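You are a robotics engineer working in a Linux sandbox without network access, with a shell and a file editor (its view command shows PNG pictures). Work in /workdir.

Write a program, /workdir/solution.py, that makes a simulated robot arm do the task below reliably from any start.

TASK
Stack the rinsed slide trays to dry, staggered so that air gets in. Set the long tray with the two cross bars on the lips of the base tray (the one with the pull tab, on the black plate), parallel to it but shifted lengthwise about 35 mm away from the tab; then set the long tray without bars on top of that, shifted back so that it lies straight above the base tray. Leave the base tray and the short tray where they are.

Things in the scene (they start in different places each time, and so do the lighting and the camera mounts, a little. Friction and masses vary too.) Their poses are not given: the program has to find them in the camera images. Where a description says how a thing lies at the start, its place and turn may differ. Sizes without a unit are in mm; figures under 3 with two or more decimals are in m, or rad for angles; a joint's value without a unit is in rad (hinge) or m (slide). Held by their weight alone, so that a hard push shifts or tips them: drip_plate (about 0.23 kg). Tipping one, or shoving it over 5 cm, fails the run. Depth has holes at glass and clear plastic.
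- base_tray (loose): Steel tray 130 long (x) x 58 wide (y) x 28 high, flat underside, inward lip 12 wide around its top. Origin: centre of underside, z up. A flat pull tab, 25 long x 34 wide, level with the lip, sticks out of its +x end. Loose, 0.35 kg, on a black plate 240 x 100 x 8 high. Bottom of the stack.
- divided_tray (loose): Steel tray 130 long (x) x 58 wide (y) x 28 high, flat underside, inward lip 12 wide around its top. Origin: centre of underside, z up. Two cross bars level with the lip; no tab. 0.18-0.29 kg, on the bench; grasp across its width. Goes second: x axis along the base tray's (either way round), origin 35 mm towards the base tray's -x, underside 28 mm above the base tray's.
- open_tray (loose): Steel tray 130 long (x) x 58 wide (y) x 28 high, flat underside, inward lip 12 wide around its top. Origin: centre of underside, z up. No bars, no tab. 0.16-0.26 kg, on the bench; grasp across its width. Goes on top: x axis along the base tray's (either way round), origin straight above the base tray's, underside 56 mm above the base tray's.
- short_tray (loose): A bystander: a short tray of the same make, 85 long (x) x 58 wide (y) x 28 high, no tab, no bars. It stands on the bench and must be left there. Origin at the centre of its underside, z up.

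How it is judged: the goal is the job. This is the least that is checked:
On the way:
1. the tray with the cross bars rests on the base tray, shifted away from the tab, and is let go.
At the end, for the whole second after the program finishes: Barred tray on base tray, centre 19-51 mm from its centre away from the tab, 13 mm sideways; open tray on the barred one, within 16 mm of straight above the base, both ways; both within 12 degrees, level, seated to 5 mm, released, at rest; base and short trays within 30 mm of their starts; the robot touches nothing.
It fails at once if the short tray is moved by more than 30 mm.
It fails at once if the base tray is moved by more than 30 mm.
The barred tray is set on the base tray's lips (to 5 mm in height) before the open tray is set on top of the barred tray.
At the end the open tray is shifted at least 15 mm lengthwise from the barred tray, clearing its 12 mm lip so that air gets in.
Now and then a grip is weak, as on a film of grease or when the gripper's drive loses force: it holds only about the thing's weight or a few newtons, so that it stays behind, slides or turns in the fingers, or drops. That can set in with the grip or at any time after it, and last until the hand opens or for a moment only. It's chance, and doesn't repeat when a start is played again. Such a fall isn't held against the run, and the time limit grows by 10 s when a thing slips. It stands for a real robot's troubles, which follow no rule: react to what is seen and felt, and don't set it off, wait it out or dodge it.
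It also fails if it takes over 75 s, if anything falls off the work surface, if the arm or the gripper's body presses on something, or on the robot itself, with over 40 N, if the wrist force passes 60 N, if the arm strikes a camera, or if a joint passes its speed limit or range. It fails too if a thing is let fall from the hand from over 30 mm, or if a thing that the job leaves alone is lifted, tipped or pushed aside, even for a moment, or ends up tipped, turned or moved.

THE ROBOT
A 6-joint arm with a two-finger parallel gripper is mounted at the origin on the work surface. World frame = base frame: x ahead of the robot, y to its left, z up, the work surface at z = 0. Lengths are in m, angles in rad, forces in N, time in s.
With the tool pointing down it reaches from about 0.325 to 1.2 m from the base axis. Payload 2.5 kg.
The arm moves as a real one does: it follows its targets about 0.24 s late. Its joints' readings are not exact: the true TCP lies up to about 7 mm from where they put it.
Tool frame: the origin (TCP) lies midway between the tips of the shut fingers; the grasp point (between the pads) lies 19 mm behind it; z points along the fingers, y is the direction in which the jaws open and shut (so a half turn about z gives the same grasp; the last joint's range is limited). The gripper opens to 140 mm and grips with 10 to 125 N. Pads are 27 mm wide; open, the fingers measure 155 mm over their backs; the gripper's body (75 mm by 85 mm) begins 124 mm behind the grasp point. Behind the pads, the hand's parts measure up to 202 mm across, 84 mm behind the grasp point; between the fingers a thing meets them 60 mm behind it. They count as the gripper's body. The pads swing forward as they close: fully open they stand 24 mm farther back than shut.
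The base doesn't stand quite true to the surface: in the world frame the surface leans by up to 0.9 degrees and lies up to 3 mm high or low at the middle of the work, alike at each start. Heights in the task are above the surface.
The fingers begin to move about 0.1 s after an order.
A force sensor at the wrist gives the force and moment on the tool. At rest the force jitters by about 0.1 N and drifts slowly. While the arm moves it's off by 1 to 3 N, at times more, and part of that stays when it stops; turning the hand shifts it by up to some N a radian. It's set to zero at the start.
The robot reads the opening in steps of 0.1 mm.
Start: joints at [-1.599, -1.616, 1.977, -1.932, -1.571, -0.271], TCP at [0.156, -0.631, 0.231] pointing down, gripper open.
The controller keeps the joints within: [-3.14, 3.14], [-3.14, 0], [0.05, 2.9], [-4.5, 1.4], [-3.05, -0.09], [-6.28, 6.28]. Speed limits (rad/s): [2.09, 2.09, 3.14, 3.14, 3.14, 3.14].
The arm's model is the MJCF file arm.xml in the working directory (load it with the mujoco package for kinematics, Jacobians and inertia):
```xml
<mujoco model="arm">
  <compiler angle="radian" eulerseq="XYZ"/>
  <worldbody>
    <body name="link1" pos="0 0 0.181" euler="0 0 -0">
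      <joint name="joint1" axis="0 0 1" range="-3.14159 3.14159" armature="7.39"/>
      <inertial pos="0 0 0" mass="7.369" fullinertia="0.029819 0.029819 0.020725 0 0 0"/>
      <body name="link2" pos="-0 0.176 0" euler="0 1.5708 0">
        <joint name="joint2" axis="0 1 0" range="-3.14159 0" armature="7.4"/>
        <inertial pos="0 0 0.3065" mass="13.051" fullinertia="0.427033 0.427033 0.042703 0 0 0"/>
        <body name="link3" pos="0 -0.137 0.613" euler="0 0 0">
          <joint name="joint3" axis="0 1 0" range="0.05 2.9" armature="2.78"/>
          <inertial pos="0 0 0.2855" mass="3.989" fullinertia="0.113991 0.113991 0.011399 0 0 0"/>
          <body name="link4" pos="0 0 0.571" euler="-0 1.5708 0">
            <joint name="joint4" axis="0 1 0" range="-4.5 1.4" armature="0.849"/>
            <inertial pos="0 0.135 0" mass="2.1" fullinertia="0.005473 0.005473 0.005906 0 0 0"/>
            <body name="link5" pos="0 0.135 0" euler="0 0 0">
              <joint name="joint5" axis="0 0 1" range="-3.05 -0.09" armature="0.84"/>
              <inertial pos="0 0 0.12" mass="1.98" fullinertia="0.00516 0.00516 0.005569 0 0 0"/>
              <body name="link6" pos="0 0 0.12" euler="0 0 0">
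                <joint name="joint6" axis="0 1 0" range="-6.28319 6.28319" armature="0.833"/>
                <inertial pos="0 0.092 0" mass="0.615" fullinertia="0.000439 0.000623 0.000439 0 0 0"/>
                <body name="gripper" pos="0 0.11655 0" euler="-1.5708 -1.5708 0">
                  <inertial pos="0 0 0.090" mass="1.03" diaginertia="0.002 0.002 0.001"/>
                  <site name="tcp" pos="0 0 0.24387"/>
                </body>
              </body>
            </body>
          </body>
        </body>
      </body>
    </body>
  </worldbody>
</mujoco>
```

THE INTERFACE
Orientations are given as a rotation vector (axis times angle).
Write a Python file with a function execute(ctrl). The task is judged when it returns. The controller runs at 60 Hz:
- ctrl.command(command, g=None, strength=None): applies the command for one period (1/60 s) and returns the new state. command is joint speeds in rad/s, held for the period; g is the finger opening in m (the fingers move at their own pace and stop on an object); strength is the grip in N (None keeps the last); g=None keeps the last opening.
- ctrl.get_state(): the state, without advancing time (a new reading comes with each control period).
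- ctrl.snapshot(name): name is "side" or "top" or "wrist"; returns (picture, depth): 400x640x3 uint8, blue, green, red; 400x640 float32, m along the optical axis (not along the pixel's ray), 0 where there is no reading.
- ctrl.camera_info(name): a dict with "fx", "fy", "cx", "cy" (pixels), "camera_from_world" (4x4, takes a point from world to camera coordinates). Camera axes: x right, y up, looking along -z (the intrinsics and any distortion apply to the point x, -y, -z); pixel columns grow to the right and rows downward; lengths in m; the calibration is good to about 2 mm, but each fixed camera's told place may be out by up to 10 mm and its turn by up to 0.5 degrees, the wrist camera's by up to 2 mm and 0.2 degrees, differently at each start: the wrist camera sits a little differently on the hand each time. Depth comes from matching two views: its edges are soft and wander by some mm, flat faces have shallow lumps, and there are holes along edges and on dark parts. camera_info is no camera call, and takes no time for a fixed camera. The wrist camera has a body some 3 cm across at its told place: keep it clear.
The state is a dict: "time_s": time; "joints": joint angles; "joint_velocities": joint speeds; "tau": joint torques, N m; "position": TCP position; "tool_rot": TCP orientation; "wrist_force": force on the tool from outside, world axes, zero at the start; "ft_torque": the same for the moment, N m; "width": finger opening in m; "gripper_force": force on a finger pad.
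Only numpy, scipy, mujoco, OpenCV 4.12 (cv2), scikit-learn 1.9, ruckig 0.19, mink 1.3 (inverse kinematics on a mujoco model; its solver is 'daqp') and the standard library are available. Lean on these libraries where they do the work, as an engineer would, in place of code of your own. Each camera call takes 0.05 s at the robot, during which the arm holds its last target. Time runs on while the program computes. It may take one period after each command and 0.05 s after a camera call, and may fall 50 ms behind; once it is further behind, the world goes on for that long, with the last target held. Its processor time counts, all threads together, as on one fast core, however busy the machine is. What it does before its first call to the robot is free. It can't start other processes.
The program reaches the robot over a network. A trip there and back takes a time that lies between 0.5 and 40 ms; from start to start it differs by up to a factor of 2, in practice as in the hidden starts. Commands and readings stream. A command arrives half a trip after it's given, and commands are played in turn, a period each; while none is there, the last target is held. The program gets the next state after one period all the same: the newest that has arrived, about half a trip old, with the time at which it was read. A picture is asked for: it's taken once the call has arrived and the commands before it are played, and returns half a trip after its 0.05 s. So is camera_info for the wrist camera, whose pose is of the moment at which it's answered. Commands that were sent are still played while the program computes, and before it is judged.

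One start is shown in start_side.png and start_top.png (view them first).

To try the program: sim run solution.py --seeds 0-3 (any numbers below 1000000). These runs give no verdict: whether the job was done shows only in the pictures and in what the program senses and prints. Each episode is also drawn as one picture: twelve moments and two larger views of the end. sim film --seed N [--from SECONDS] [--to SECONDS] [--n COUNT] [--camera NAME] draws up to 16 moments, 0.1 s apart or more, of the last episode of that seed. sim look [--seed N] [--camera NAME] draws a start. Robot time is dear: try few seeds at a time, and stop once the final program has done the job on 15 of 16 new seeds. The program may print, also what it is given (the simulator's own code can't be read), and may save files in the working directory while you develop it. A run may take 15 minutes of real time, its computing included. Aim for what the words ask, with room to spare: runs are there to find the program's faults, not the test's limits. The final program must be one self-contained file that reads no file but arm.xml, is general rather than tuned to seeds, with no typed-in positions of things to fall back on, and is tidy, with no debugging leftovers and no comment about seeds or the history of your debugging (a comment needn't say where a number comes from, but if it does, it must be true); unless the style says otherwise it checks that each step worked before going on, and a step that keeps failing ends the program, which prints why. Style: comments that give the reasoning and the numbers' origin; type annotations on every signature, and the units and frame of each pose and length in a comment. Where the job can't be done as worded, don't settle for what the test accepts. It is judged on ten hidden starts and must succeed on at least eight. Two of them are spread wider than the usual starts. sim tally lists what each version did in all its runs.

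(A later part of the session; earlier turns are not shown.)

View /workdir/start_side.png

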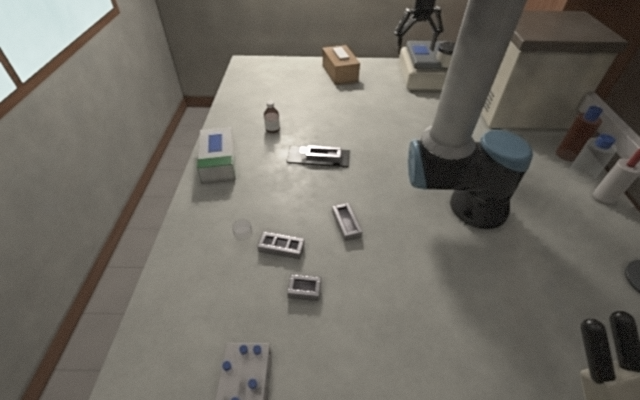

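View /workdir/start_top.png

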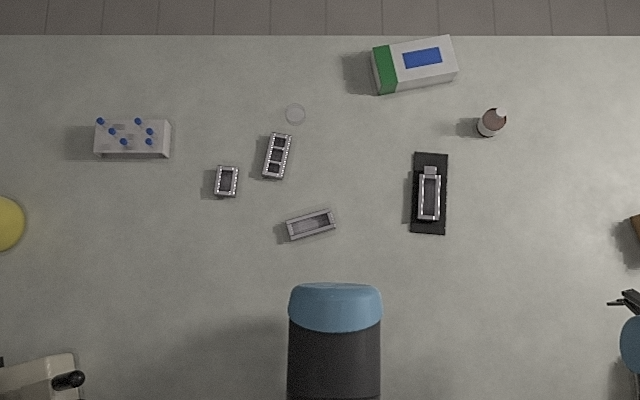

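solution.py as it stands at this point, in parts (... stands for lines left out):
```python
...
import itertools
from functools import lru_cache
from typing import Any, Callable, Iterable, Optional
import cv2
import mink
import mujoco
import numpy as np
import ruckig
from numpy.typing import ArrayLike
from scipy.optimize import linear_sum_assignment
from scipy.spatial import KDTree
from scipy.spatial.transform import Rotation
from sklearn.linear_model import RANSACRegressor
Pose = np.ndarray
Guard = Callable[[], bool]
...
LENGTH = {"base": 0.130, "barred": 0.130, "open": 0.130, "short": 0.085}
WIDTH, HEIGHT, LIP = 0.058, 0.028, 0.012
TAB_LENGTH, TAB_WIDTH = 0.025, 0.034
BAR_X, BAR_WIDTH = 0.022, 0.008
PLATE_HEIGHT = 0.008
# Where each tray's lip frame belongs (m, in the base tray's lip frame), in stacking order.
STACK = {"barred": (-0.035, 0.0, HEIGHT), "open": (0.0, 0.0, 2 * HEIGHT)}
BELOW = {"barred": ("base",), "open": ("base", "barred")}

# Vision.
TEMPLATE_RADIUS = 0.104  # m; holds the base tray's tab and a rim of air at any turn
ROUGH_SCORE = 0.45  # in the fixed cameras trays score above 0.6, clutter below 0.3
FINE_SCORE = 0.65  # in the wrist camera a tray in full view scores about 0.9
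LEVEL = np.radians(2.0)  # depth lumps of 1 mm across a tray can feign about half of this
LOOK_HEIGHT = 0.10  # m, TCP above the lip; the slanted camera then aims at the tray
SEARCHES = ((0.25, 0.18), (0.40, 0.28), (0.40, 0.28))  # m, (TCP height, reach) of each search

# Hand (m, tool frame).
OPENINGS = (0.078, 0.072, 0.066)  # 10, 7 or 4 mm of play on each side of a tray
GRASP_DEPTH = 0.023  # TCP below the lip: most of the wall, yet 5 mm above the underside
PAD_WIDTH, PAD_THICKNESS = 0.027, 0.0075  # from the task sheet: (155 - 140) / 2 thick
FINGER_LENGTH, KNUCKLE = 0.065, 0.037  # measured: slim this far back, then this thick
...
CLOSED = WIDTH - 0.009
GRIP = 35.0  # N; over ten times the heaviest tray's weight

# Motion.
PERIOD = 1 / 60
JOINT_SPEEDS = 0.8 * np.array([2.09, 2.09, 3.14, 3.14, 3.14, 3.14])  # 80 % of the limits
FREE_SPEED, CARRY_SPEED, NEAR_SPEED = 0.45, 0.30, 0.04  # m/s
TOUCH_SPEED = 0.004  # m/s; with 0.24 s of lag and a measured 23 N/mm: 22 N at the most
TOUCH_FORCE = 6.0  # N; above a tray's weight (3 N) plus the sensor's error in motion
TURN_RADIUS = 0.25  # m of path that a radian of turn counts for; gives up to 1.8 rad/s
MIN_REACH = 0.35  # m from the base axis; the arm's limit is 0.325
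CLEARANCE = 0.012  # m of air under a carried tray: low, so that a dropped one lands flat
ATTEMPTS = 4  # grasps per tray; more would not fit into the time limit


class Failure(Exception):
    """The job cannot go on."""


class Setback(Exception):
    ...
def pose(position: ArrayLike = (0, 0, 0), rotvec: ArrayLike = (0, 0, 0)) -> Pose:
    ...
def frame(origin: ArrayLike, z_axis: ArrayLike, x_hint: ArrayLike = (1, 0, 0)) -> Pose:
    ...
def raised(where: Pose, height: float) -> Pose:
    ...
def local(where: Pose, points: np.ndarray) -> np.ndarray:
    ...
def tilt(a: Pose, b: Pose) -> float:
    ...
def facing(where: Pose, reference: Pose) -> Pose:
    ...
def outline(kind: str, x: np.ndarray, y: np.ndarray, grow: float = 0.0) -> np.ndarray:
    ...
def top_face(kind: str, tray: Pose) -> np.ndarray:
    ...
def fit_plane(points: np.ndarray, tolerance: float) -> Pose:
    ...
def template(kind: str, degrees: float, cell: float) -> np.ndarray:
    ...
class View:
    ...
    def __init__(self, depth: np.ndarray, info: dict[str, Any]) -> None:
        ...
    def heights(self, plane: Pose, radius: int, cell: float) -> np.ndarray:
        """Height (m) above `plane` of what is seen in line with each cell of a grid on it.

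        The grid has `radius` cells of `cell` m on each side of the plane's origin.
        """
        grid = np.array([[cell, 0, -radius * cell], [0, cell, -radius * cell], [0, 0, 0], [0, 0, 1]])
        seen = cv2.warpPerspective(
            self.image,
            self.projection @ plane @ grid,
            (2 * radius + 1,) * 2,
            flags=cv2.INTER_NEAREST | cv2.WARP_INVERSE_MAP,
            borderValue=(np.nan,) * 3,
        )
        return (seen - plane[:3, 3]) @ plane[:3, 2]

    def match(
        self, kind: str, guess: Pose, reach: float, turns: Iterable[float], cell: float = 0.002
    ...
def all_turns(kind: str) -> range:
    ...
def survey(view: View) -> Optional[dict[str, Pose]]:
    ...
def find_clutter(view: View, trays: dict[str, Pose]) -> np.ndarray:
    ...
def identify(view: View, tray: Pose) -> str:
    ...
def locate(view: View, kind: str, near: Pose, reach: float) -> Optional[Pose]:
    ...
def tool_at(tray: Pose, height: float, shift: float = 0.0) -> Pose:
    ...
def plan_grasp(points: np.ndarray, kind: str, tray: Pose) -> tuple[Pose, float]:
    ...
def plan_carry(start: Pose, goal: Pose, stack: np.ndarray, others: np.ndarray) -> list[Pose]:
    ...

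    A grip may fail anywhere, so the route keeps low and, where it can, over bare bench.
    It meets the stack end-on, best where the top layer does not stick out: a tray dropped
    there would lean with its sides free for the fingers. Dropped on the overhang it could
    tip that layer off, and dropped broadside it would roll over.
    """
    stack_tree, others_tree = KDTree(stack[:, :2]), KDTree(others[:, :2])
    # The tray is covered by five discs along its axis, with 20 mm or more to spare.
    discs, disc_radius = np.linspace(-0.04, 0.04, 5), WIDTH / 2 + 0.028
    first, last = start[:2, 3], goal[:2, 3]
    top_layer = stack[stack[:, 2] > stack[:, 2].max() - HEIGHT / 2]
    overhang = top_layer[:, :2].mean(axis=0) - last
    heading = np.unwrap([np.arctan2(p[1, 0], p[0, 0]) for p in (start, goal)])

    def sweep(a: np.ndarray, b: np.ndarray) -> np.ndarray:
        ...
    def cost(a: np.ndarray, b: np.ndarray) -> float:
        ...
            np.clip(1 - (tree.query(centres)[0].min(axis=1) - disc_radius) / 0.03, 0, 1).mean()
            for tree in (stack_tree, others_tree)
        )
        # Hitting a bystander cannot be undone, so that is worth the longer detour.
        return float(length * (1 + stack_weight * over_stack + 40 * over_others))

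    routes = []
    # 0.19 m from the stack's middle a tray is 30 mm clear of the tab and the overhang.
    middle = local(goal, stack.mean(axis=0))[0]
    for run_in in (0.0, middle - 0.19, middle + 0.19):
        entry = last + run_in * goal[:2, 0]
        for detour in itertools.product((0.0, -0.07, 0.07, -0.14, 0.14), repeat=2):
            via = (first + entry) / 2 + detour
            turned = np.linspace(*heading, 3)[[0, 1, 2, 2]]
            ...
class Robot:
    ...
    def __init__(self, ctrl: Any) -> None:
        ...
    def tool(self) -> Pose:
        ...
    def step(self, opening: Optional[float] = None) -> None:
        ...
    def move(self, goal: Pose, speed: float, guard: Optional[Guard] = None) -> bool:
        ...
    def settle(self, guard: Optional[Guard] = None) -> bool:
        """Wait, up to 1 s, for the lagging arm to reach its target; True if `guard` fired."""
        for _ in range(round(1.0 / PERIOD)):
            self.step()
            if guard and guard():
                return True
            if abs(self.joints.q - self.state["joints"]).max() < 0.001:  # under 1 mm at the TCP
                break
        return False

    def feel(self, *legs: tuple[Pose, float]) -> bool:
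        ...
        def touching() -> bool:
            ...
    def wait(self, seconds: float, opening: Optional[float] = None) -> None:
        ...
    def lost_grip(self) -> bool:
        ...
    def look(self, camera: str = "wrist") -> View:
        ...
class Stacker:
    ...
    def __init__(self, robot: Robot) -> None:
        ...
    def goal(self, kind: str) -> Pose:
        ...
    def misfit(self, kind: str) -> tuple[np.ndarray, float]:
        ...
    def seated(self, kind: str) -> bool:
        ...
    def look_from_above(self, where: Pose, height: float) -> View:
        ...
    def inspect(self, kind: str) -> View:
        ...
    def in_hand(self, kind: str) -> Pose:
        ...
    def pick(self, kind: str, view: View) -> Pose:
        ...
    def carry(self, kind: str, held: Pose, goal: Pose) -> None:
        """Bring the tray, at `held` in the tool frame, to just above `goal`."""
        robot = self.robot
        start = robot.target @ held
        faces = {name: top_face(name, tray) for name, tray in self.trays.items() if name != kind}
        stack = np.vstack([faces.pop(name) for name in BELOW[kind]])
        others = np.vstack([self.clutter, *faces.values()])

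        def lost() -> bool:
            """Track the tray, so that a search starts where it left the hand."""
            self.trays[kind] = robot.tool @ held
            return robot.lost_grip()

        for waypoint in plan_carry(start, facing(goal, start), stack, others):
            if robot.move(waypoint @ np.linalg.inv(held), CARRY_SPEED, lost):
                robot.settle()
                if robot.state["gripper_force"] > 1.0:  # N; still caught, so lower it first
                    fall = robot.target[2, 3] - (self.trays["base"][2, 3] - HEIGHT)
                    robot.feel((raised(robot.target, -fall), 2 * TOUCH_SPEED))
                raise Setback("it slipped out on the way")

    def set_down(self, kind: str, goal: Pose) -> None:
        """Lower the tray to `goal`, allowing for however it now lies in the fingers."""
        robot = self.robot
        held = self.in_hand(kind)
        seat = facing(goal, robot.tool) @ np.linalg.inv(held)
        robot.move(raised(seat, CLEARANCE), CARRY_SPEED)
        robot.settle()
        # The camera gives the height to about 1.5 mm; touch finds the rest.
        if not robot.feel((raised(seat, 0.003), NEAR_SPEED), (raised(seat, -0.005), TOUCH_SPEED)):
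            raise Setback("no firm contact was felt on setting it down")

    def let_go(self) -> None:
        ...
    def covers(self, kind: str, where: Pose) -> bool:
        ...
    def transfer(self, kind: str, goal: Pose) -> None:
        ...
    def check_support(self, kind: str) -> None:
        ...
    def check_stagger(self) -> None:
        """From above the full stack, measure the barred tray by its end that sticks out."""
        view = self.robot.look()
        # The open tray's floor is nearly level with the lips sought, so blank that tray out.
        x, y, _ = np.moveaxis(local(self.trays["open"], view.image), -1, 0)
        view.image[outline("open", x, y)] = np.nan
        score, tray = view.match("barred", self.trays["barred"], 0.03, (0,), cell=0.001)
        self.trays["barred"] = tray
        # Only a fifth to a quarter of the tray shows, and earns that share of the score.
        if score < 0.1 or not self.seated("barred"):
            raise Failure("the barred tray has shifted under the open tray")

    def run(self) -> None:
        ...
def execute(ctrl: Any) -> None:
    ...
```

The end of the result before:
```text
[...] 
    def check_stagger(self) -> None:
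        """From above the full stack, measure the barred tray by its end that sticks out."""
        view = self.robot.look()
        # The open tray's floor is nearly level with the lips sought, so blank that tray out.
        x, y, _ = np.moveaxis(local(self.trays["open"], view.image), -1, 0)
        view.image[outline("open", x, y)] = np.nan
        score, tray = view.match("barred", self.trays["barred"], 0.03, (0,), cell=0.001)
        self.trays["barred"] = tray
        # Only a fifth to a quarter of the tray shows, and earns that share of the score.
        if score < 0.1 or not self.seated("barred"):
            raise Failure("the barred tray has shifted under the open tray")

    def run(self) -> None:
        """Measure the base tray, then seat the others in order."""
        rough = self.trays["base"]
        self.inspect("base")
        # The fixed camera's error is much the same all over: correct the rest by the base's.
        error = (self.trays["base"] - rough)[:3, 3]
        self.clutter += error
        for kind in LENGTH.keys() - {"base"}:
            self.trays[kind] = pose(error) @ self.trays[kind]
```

```bash
cd /workdir; python - <<'E'
s=open('solution.py').read()
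def rep(a,b):
    global s
    assert s.count(a)==1,a
    s=s.replace(a,b)
a=s.index("        for waypoint in plan_carry(");b=s.index("    def set_down(")
s=s[:a]+'''        def lead(waypoints: list[Pose]) -> None:
            """Take the tray through these poses."""
            for waypoint in waypoints:
                if robot.move(waypoint @ np.linalg.inv(held), CARRY_SPEED, lost):
                    raise Setback("it slipped out on the way")

        *approach, above, hover = plan_carry(start, facing(goal, start), stack, others)
        try:
            lead(approach)
            # A tray that has slid or turned on the way would hang low enough to hit the stack.
            held = self.in_hand(kind)
            lead([approach[-1], above, hover])
        except Setback:
            robot.settle()
            if robot.state["gripper_force"] > 1.0:  # N; still caught, so lower it first
                fall = robot.target[2, 3] - (self.trays["base"][2, 3] - HEIGHT)
                robot.feel((raised(robot.target, -fall), LOWER_SPEED))
            raise

'''+s[b:]
rep("(raised(seat, 0.003), NEAR_SPEED)","(raised(seat, 0.003), LOWER_SPEED)")
rep("TOUCH_FORCE =","LOWER_SPEED = 0.008  # m/s, where contact is possible; measured to peak near 25 N\nTOUCH_FORCE =")
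rep("Only a fifth to a quarter of the tray shows, and earns that share of the score.","Only about a quarter of the tray shows, and earns about that share of the score.")
rep('''        grid = np.array([[cell, 0, -radius * cell], [0, cell, -radius * cell], [0, 0, 0], [0, 0, 1]])
''','''        edge = -radius * cell
        grid = np.array([[cell, 0, edge], [0, cell, edge], [0, 0, 0], [0, 0, 1]])
''')
rep("with 20 mm or more to spare","with about 20 mm to spare")
rep("a tray is 30 mm clear","a tray is some 30 mm clear")
rep("# under 1 mm at the TCP","# about 1 mm at the TCP")
rep("# in the fixed cameras trays score above 0.6, clutter below 0.3","# in the fixed cameras trays score about 0.7, clutter about 0.2")
rep("# grasps per tray; more would not fit into the time limit","# grasps per tray; each takes 7 to 17 s of the 75 s allowed")
open('solution.py','w').write(s)
E
sim run solution.py --seeds 100-107
```

```text
seed 100: ran (37.62 s, 2.64 s of it while the program computed)
  peaks (forces smoothed over 0.04 s; joint_speed as a share of its limit): {'wrist_N': 9.78, 'joint_speed': 0.67}
  printed:
    33.9 s, open tray: no firm contact was felt on setting it down
    barred tray seated at try 1: [ 0.4 -1.2  0.3] mm (along, across, up) and 0.5 degrees from its goal
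    open tray seated at try 1: [ 0.7 -1.7  0.3] mm (along, across, up) and 0.5 degrees from its goal
seed 101: ran (38.72 s, 2.52 s of it while the program computed)
  peaks (forces smoothed over 0.04 s; joint_speed as a share of its limit): {'wrist_N': 10.59, 'joint_speed': 0.42}
  printed:
    barred tray seated at try 1: [-0.5 -1.3 -0.1] mm (along, across, up) and 0.5 degrees from its goal
    open tray seated at try 1: [-0.3 -1.   0.1] mm (along, across, up) and 0.5 degrees from its goal
seed 102: ran (39.16 s, 2.65 s of it while the program computed)
  peaks (forces smoothed over 0.04 s; joint_speed as a share of its limit): {'wrist_N': 8.74, 'joint_speed': 0.45}
  printed:
    barred tray seated at try 1: [-0.6  1.3 -0.1] mm (along, across, up) and 0.0 degrees from its goal
    open tray seated at try 1: [0.5 2.  0. ] mm (along, across, up) and 0.6 degrees from its goal
seed 103: ran (36.17 s, 2.72 s of it while the program computed)
  peaks (forces smoothed over 0.04 s; joint_speed as a share of its limit): {'wrist_N': 10.02, 'joint_speed': 0.58}
  printed:
    barred tray seated at try 1: [-0.3 -1.2 -0.1] mm (along, across, up) and 0.5 degrees from its goal
    open tray seated at try 1: [ 0.6 -1.1  0. ] mm (along, across, up) and 0.5 degrees from its goal
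seed 104: ran (38.01 s, 2.62 s of it while the program computed)
  peaks (forces smoothed over 0.04 s; joint_speed as a share of its limit): {'wrist_N': 8.82, 'joint_speed': 0.41}
  printed:
    34.2 s, open tray: no firm contact was felt on setting it down
    barred tray seated at try 1: [ 0.5 -3.1  0.1] mm (along, across, up) and 0.5 degrees from its goal
    open tray seated at try 1: [ 0.6 -1.9  0.1] mm (along, across, up) and 0.5 degrees from its goal
seed 105: ran (39.15 s, 2.76 s of it while the program computed)
  peaks (forces smoothed over 0.04 s; joint_speed as a share of its limit): {'wrist_N': 11.12, 'joint_speed': 0.46}
  printed:
    barred tray seated at try 1: [-2.6 -1.2  0.2] mm (along, across, up) and 0.1 degrees from its goal
    open tray seated at try 1: [-1.8 -1.2  0.1] mm (along, across, up) and 0.0 degrees from its goal
seed 106: ran (36.67 s, 2.45 s of it while the program computed)
  peaks (forces smoothed over 0.04 s; joint_speed as a share of its limit): {'wrist_N': 9.94, 'joint_speed': 0.6}
  printed:
    barred tray seated at try 1: [-1.6 -1.  -0. ] mm (along, across, up) and 0.5 degrees from its goal
    open tray seated at try 1: [-1.5 -1.   0.2] mm (along, across, up) and 0.5 degrees from its goal
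seed 107: ran (38.05 s, 2.67 s of it while the program computed)
  peaks (forces smoothed over 0.04 s; joint_speed as a share of its limit): {'wrist_N': 9.15, 'joint_speed': 0.74}
  printed:
    barred tray seated at try 1: [1.2 1.9 0.2] mm (along, across, up) and 0.1 degrees from its goal
    open tray seated at try 1: [0.8 1.8 0.3] mm (along, across, up) and 1.0 degrees from its goal
seed 100 drawn, picture: /workdir/pics/film_28_100.png
seed 101 drawn, picture: /workdir/pics/film_28_101.png
seed 102 drawn, picture: /workdir/pics/film_28_102.png
seed 103 drawn, picture: /workdir/pics/film_28_103.png
seed 104 drawn, picture: /workdir/pics/film_28_104.png
seed 105 drawn, picture: /workdir/pics/film_28_105.png
seed 106 drawn, picture: /workdir/pics/film_28_106.png
seed 107 drawn, picture: /workdir/pics/film_28_107.png
8 run
```

```bash
cd /workdir; p=$(sim film --seed 100 --from 30 --to 36 --n 8 --camera wrist | sed 's/picture: //'); cp $p part.png; sim run solution.py --seeds 108-115; python - <<'E'
import cv2,glob,numpy as np
I=[]
for s in range(100,116):
    im=cv2.imread(glob.glob(f'pics/film_*_{s}.png')[0])[675:];im=cv2.resize(im,(660,248),interpolation=cv2.INTER_AREA);cv2.putText(im,str(s),(5,35),0,.7,(0,0,255),2);I.append(im)
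I+=[I[0]*0]*2
cv2.imwrite('m.png',np.vstack([np.hstack(I[i:i+3]) for i in range(0,18,3)]))
E
```

View /workdir/part.png

View /workdir/m.png

```text
seed 108: ran (40.02 s, 2.71 s of it while the program computed)
  peaks (forces smoothed over 0.04 s; joint_speed as a share of its limit): {'wrist_N': 9.51, 'joint_speed': 0.44}
  printed:
    barred tray seated at try 1: [ 0.7 -2.4  0.3] mm (along, across, up) and 0.0 degrees from its goal
    open tray seated at try 1: [ 0.6 -1.2  0.3] mm (along, across, up) and 0.0 degrees from its goal
seed 109: ran (38.32 s, 2.52 s of it while the program computed)
  peaks (forces smoothed over 0.04 s; joint_speed as a share of its limit): {'wrist_N': 12.75, 'joint_speed': 0.57}
  printed:
    barred tray seated at try 1: [ 0.5 -2.   0.5] mm (along, across, up) and 0.1 degrees from its goal
    open tray seated at try 1: [ 1.  -1.7  0.5] mm (along, across, up) and 0.5 degrees from its goal
seed 110: ran (38.01 s, 2.51 s of it while the program computed)
  peaks (forces smoothed over 0.04 s; joint_speed as a share of its limit): {'wrist_N': 9.33, 'joint_speed': 0.62}
  printed:
    barred tray seated at try 1: [-0.6 -2.  -0. ] mm (along, across, up) and 0.0 degrees from its goal
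    open tray seated at try 1: [-0.7 -1.3  0.3] mm (along, across, up) and 0.0 degrees from its goal
seed 111: ran (37.33 s, 2.77 s of it while the program computed)
  peaks (forces smoothed over 0.04 s; joint_speed as a share of its limit): {'wrist_N': 9.42, 'joint_speed': 0.43}
  printed:
    barred tray seated at try 1: [ 0.4 -2.   0.1] mm (along, across, up) and 0.0 degrees from its goal
    open tray seated at try 1: [-0.7 -1.9  0.3] mm (along, across, up) and 0.4 degrees from its goal
seed 112: ran (50.23 s, 3.21 s of it while the program computed)
  peaks (forces smoothed over 0.04 s; joint_speed as a share of its limit): {'wrist_N': 10.91, 'joint_speed': 0.49}
  printed:
    25.5 s, open tray: the grip was weak at lift-off
    32.3 s, open tray: the grip was weak at lift-off
    barred tray seated at try 1: [ 0.3 -1.9  0.1] mm (along, across, up) and 0.0 degrees from its goal
    open tray seated at try 3: [ 1.2 -1.   0. ] mm (along, across, up) and 0.5 degrees from its goal
seed 113: ran (37.33 s, 2.43 s of it while the program computed)
  peaks (forces smoothed over 0.04 s; joint_speed as a share of its limit): {'wrist_N': 11.84, 'joint_speed': 0.61}
  printed:
    barred tray seated at try 1: [-0.7 -1.1 -0.1] mm (along, across, up) and 0.1 degrees from its goal
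    open tray seated at try 1: [-0.7  0.1  0.1] mm (along, across, up) and 0.4 degrees from its goal
seed 114: ran (37.3 s, 2.7 s of it while the program computed)
  peaks (forces smoothed over 0.04 s; joint_speed as a share of its limit): {'wrist_N': 9.01, 'joint_speed': 0.7}
  printed:
    barred tray seated at try 1: [-0.3 -1.9  0.3] mm (along, across, up) and 0.0 degrees from its goal
    open tray seated at try 1: [ 0.6 -0.9  0.3] mm (along, across, up) and 0.4 degrees from its goal
seed 115: ran (38.67 s, 2.58 s of it while the program computed)
  peaks (forces smoothed over 0.04 s; joint_speed as a share of its limit): {'wrist_N': 8.67, 'joint_speed': 0.58}
  printed:
    barred tray seated at try 1: [ 0.5 -2.   0.2] mm (along, across, up) and 0.5 degrees from its goal
    open tray seated at try 1: [ 1.5 -1.5  0.2] mm (along, across, up) and 0.5 degrees from its goal
seed 108 drawn, picture: /workdir/pics/film_36_108.png
seed 109 drawn, picture: /workdir/pics/film_36_109.png
seed 110 drawn, picture: /workdir/pics/film_36_110.png
seed 111 drawn, picture: /workdir/pics/film_36_111.png
seed 112 drawn, picture: /workdir/pics/film_36_112.png
seed 113 drawn, picture: /workdir/pics/film_36_113.png
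seed 114 drawn, picture: /workdir/pics/film_36_114.png
seed 115 drawn, picture: /workdir/pics/film_36_115.png
8 run
```

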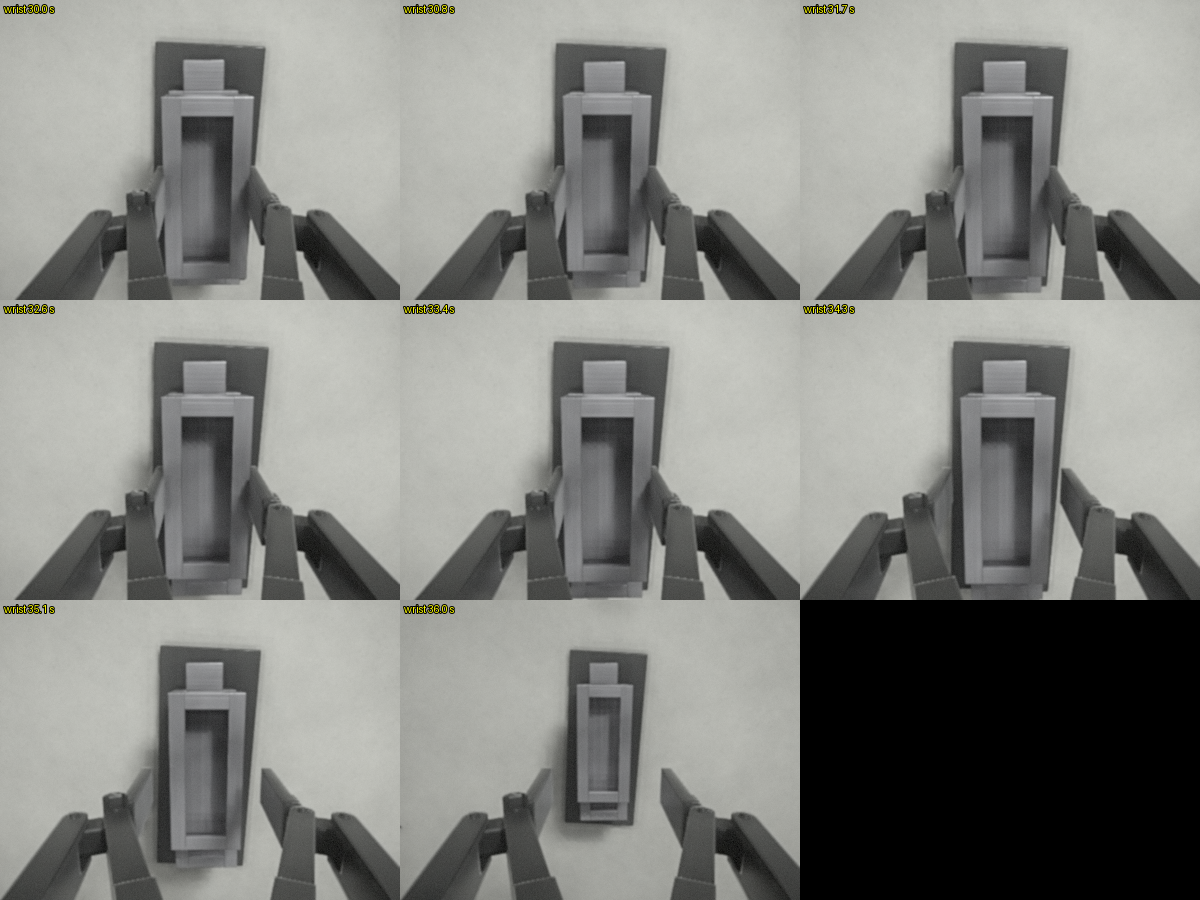

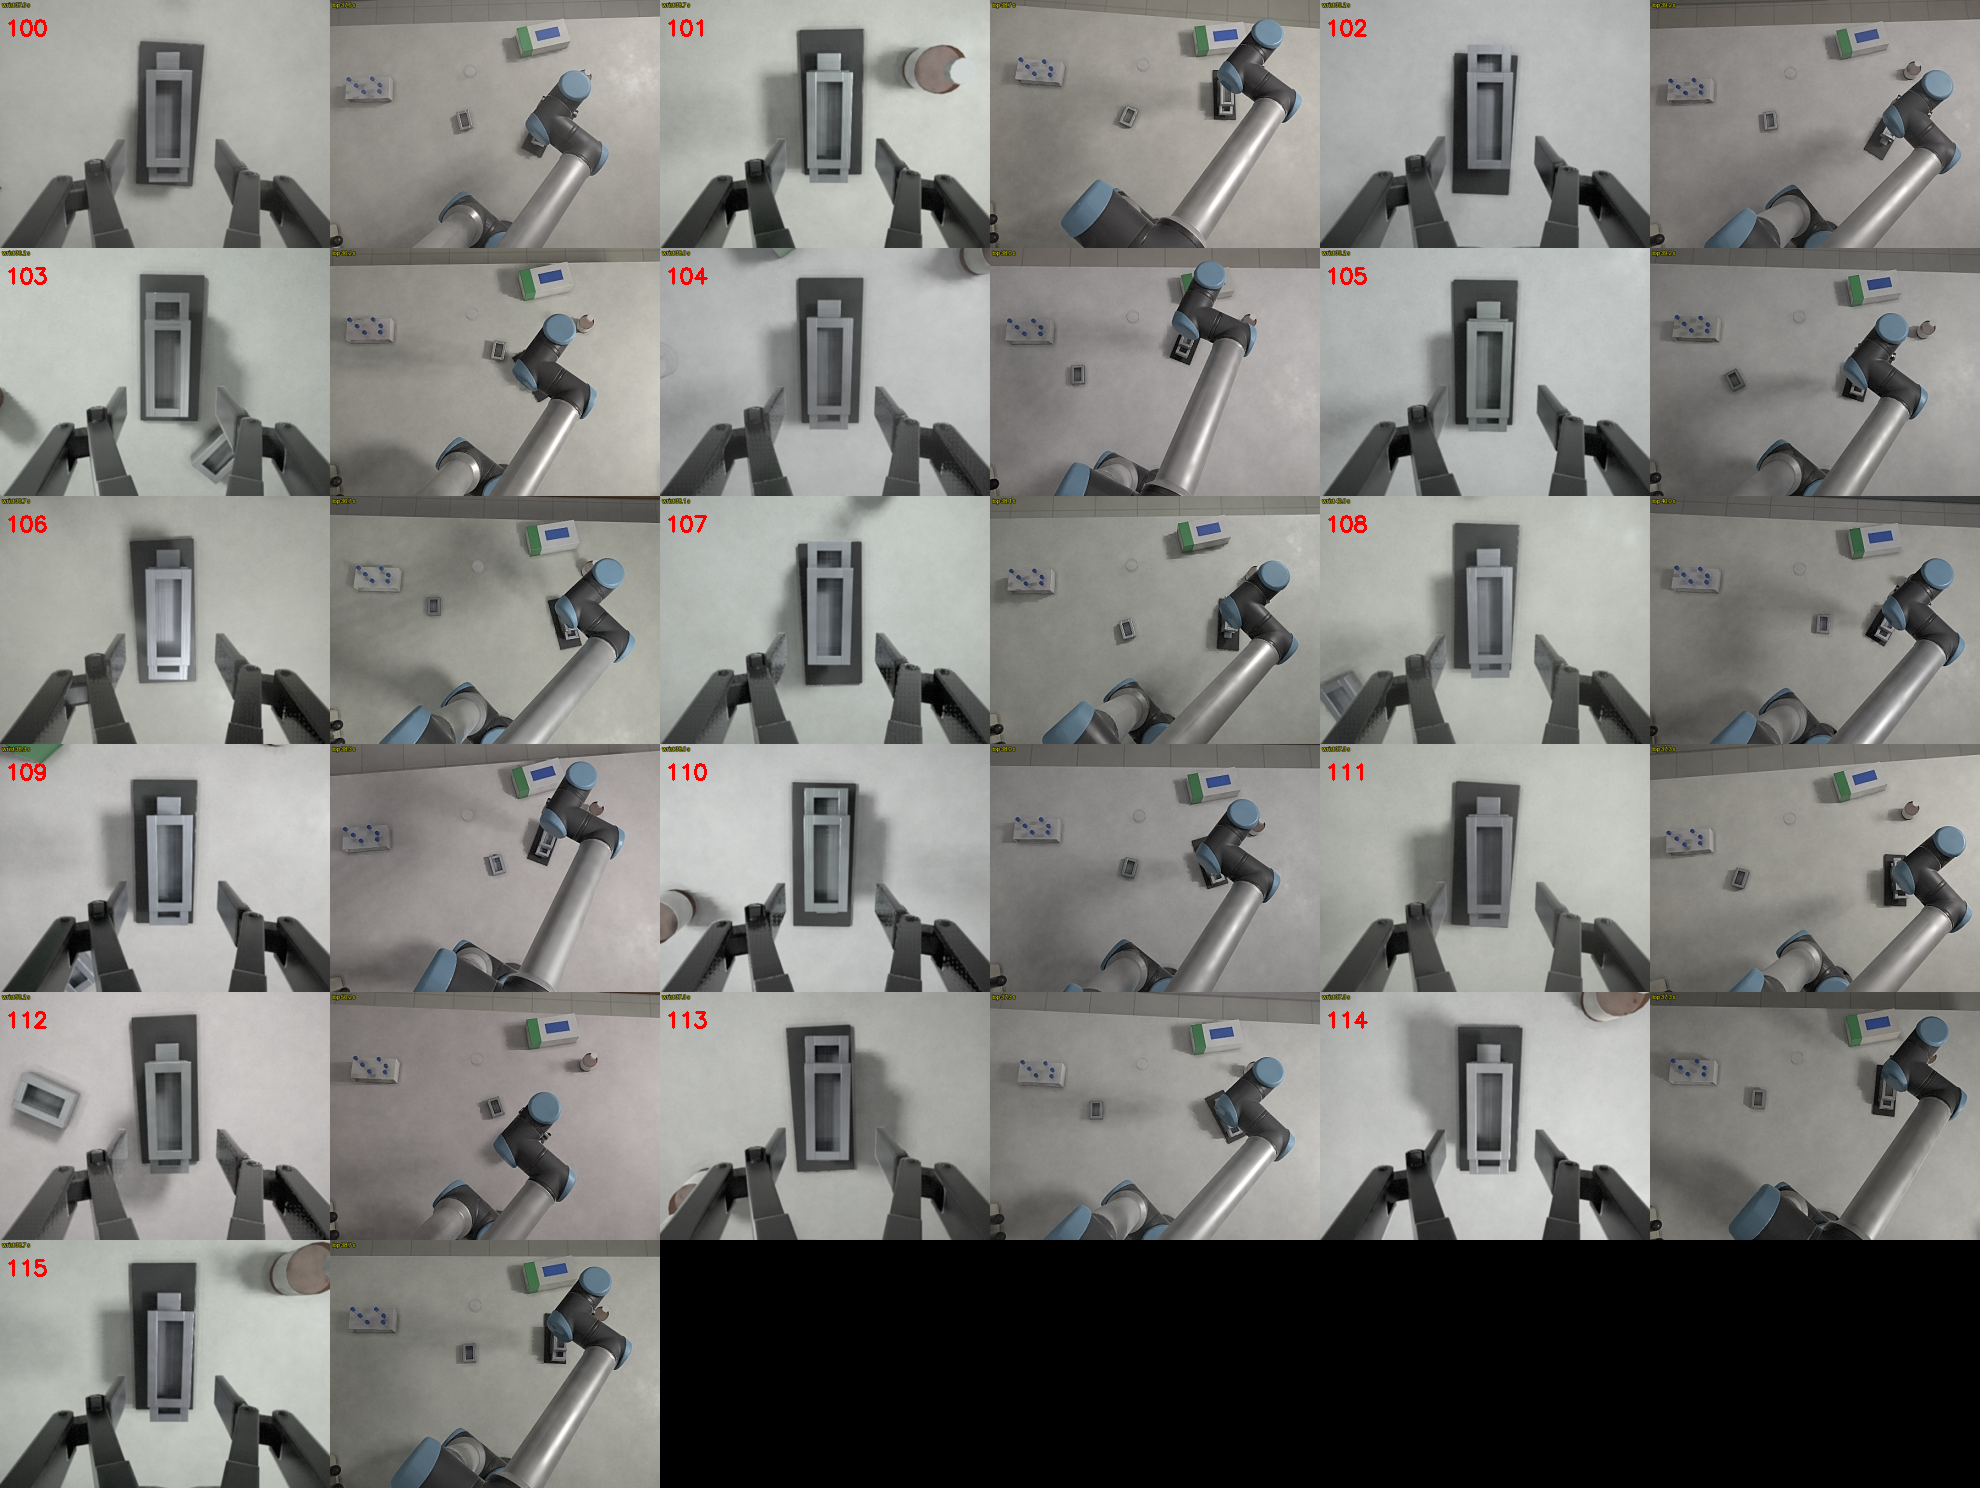

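```bash
cd /workdir; mkdir -p dev; mv a1.py a2.py core.py dbg.py inj.py inj2.py lg.py probe0.py probe1.py rec.py t1.py t2.py v.py o.txt m.png part.png data dev/; rm -rf __pycache__; ls; grep -n -i -E "seed|debug|pickle|open\(" solution.py; sim tally
```

```text
arm.xml
dev
pics
solution.py
start_side.png
start_top.png
version 1, probe0.py: 1 runs, on seeds 1; peak wrist force 0 N, highest fall 0 mm, largest shift of a thing to be left alone 0 mm
version 2, probe1.py: 1 runs, on seeds 1; peak wrist force 39 N, highest fall 0 mm, largest shift of a thing to be left alone 0 mm
version 3, dbg.py: 9 runs, on seeds 1-9; peak wrist force 19 N, highest fall 0 mm, largest shift of a thing to be left alone 0 mm
version 4, inj.py: 4 runs, on seeds 8-10; peak wrist force 63 N, highest fall 20 mm, largest shift of a thing to be left alone 15 mm
version 5, inj2.py: 2 runs, on seeds 2-3; peak wrist force 20 N, highest fall 8 mm, largest shift of a thing to be left alone 10 mm
version 6, inj.py: 3 runs, on seeds 7-9; peak wrist force 10 N, highest fall 18 mm, largest shift of a thing to be left alone 1 mm
version 7, solution.py as it stands: 16 runs, on seeds 100-115; peak wrist force 13 N, highest fall 0 mm, largest shift of a thing to be left alone 0 mm
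```

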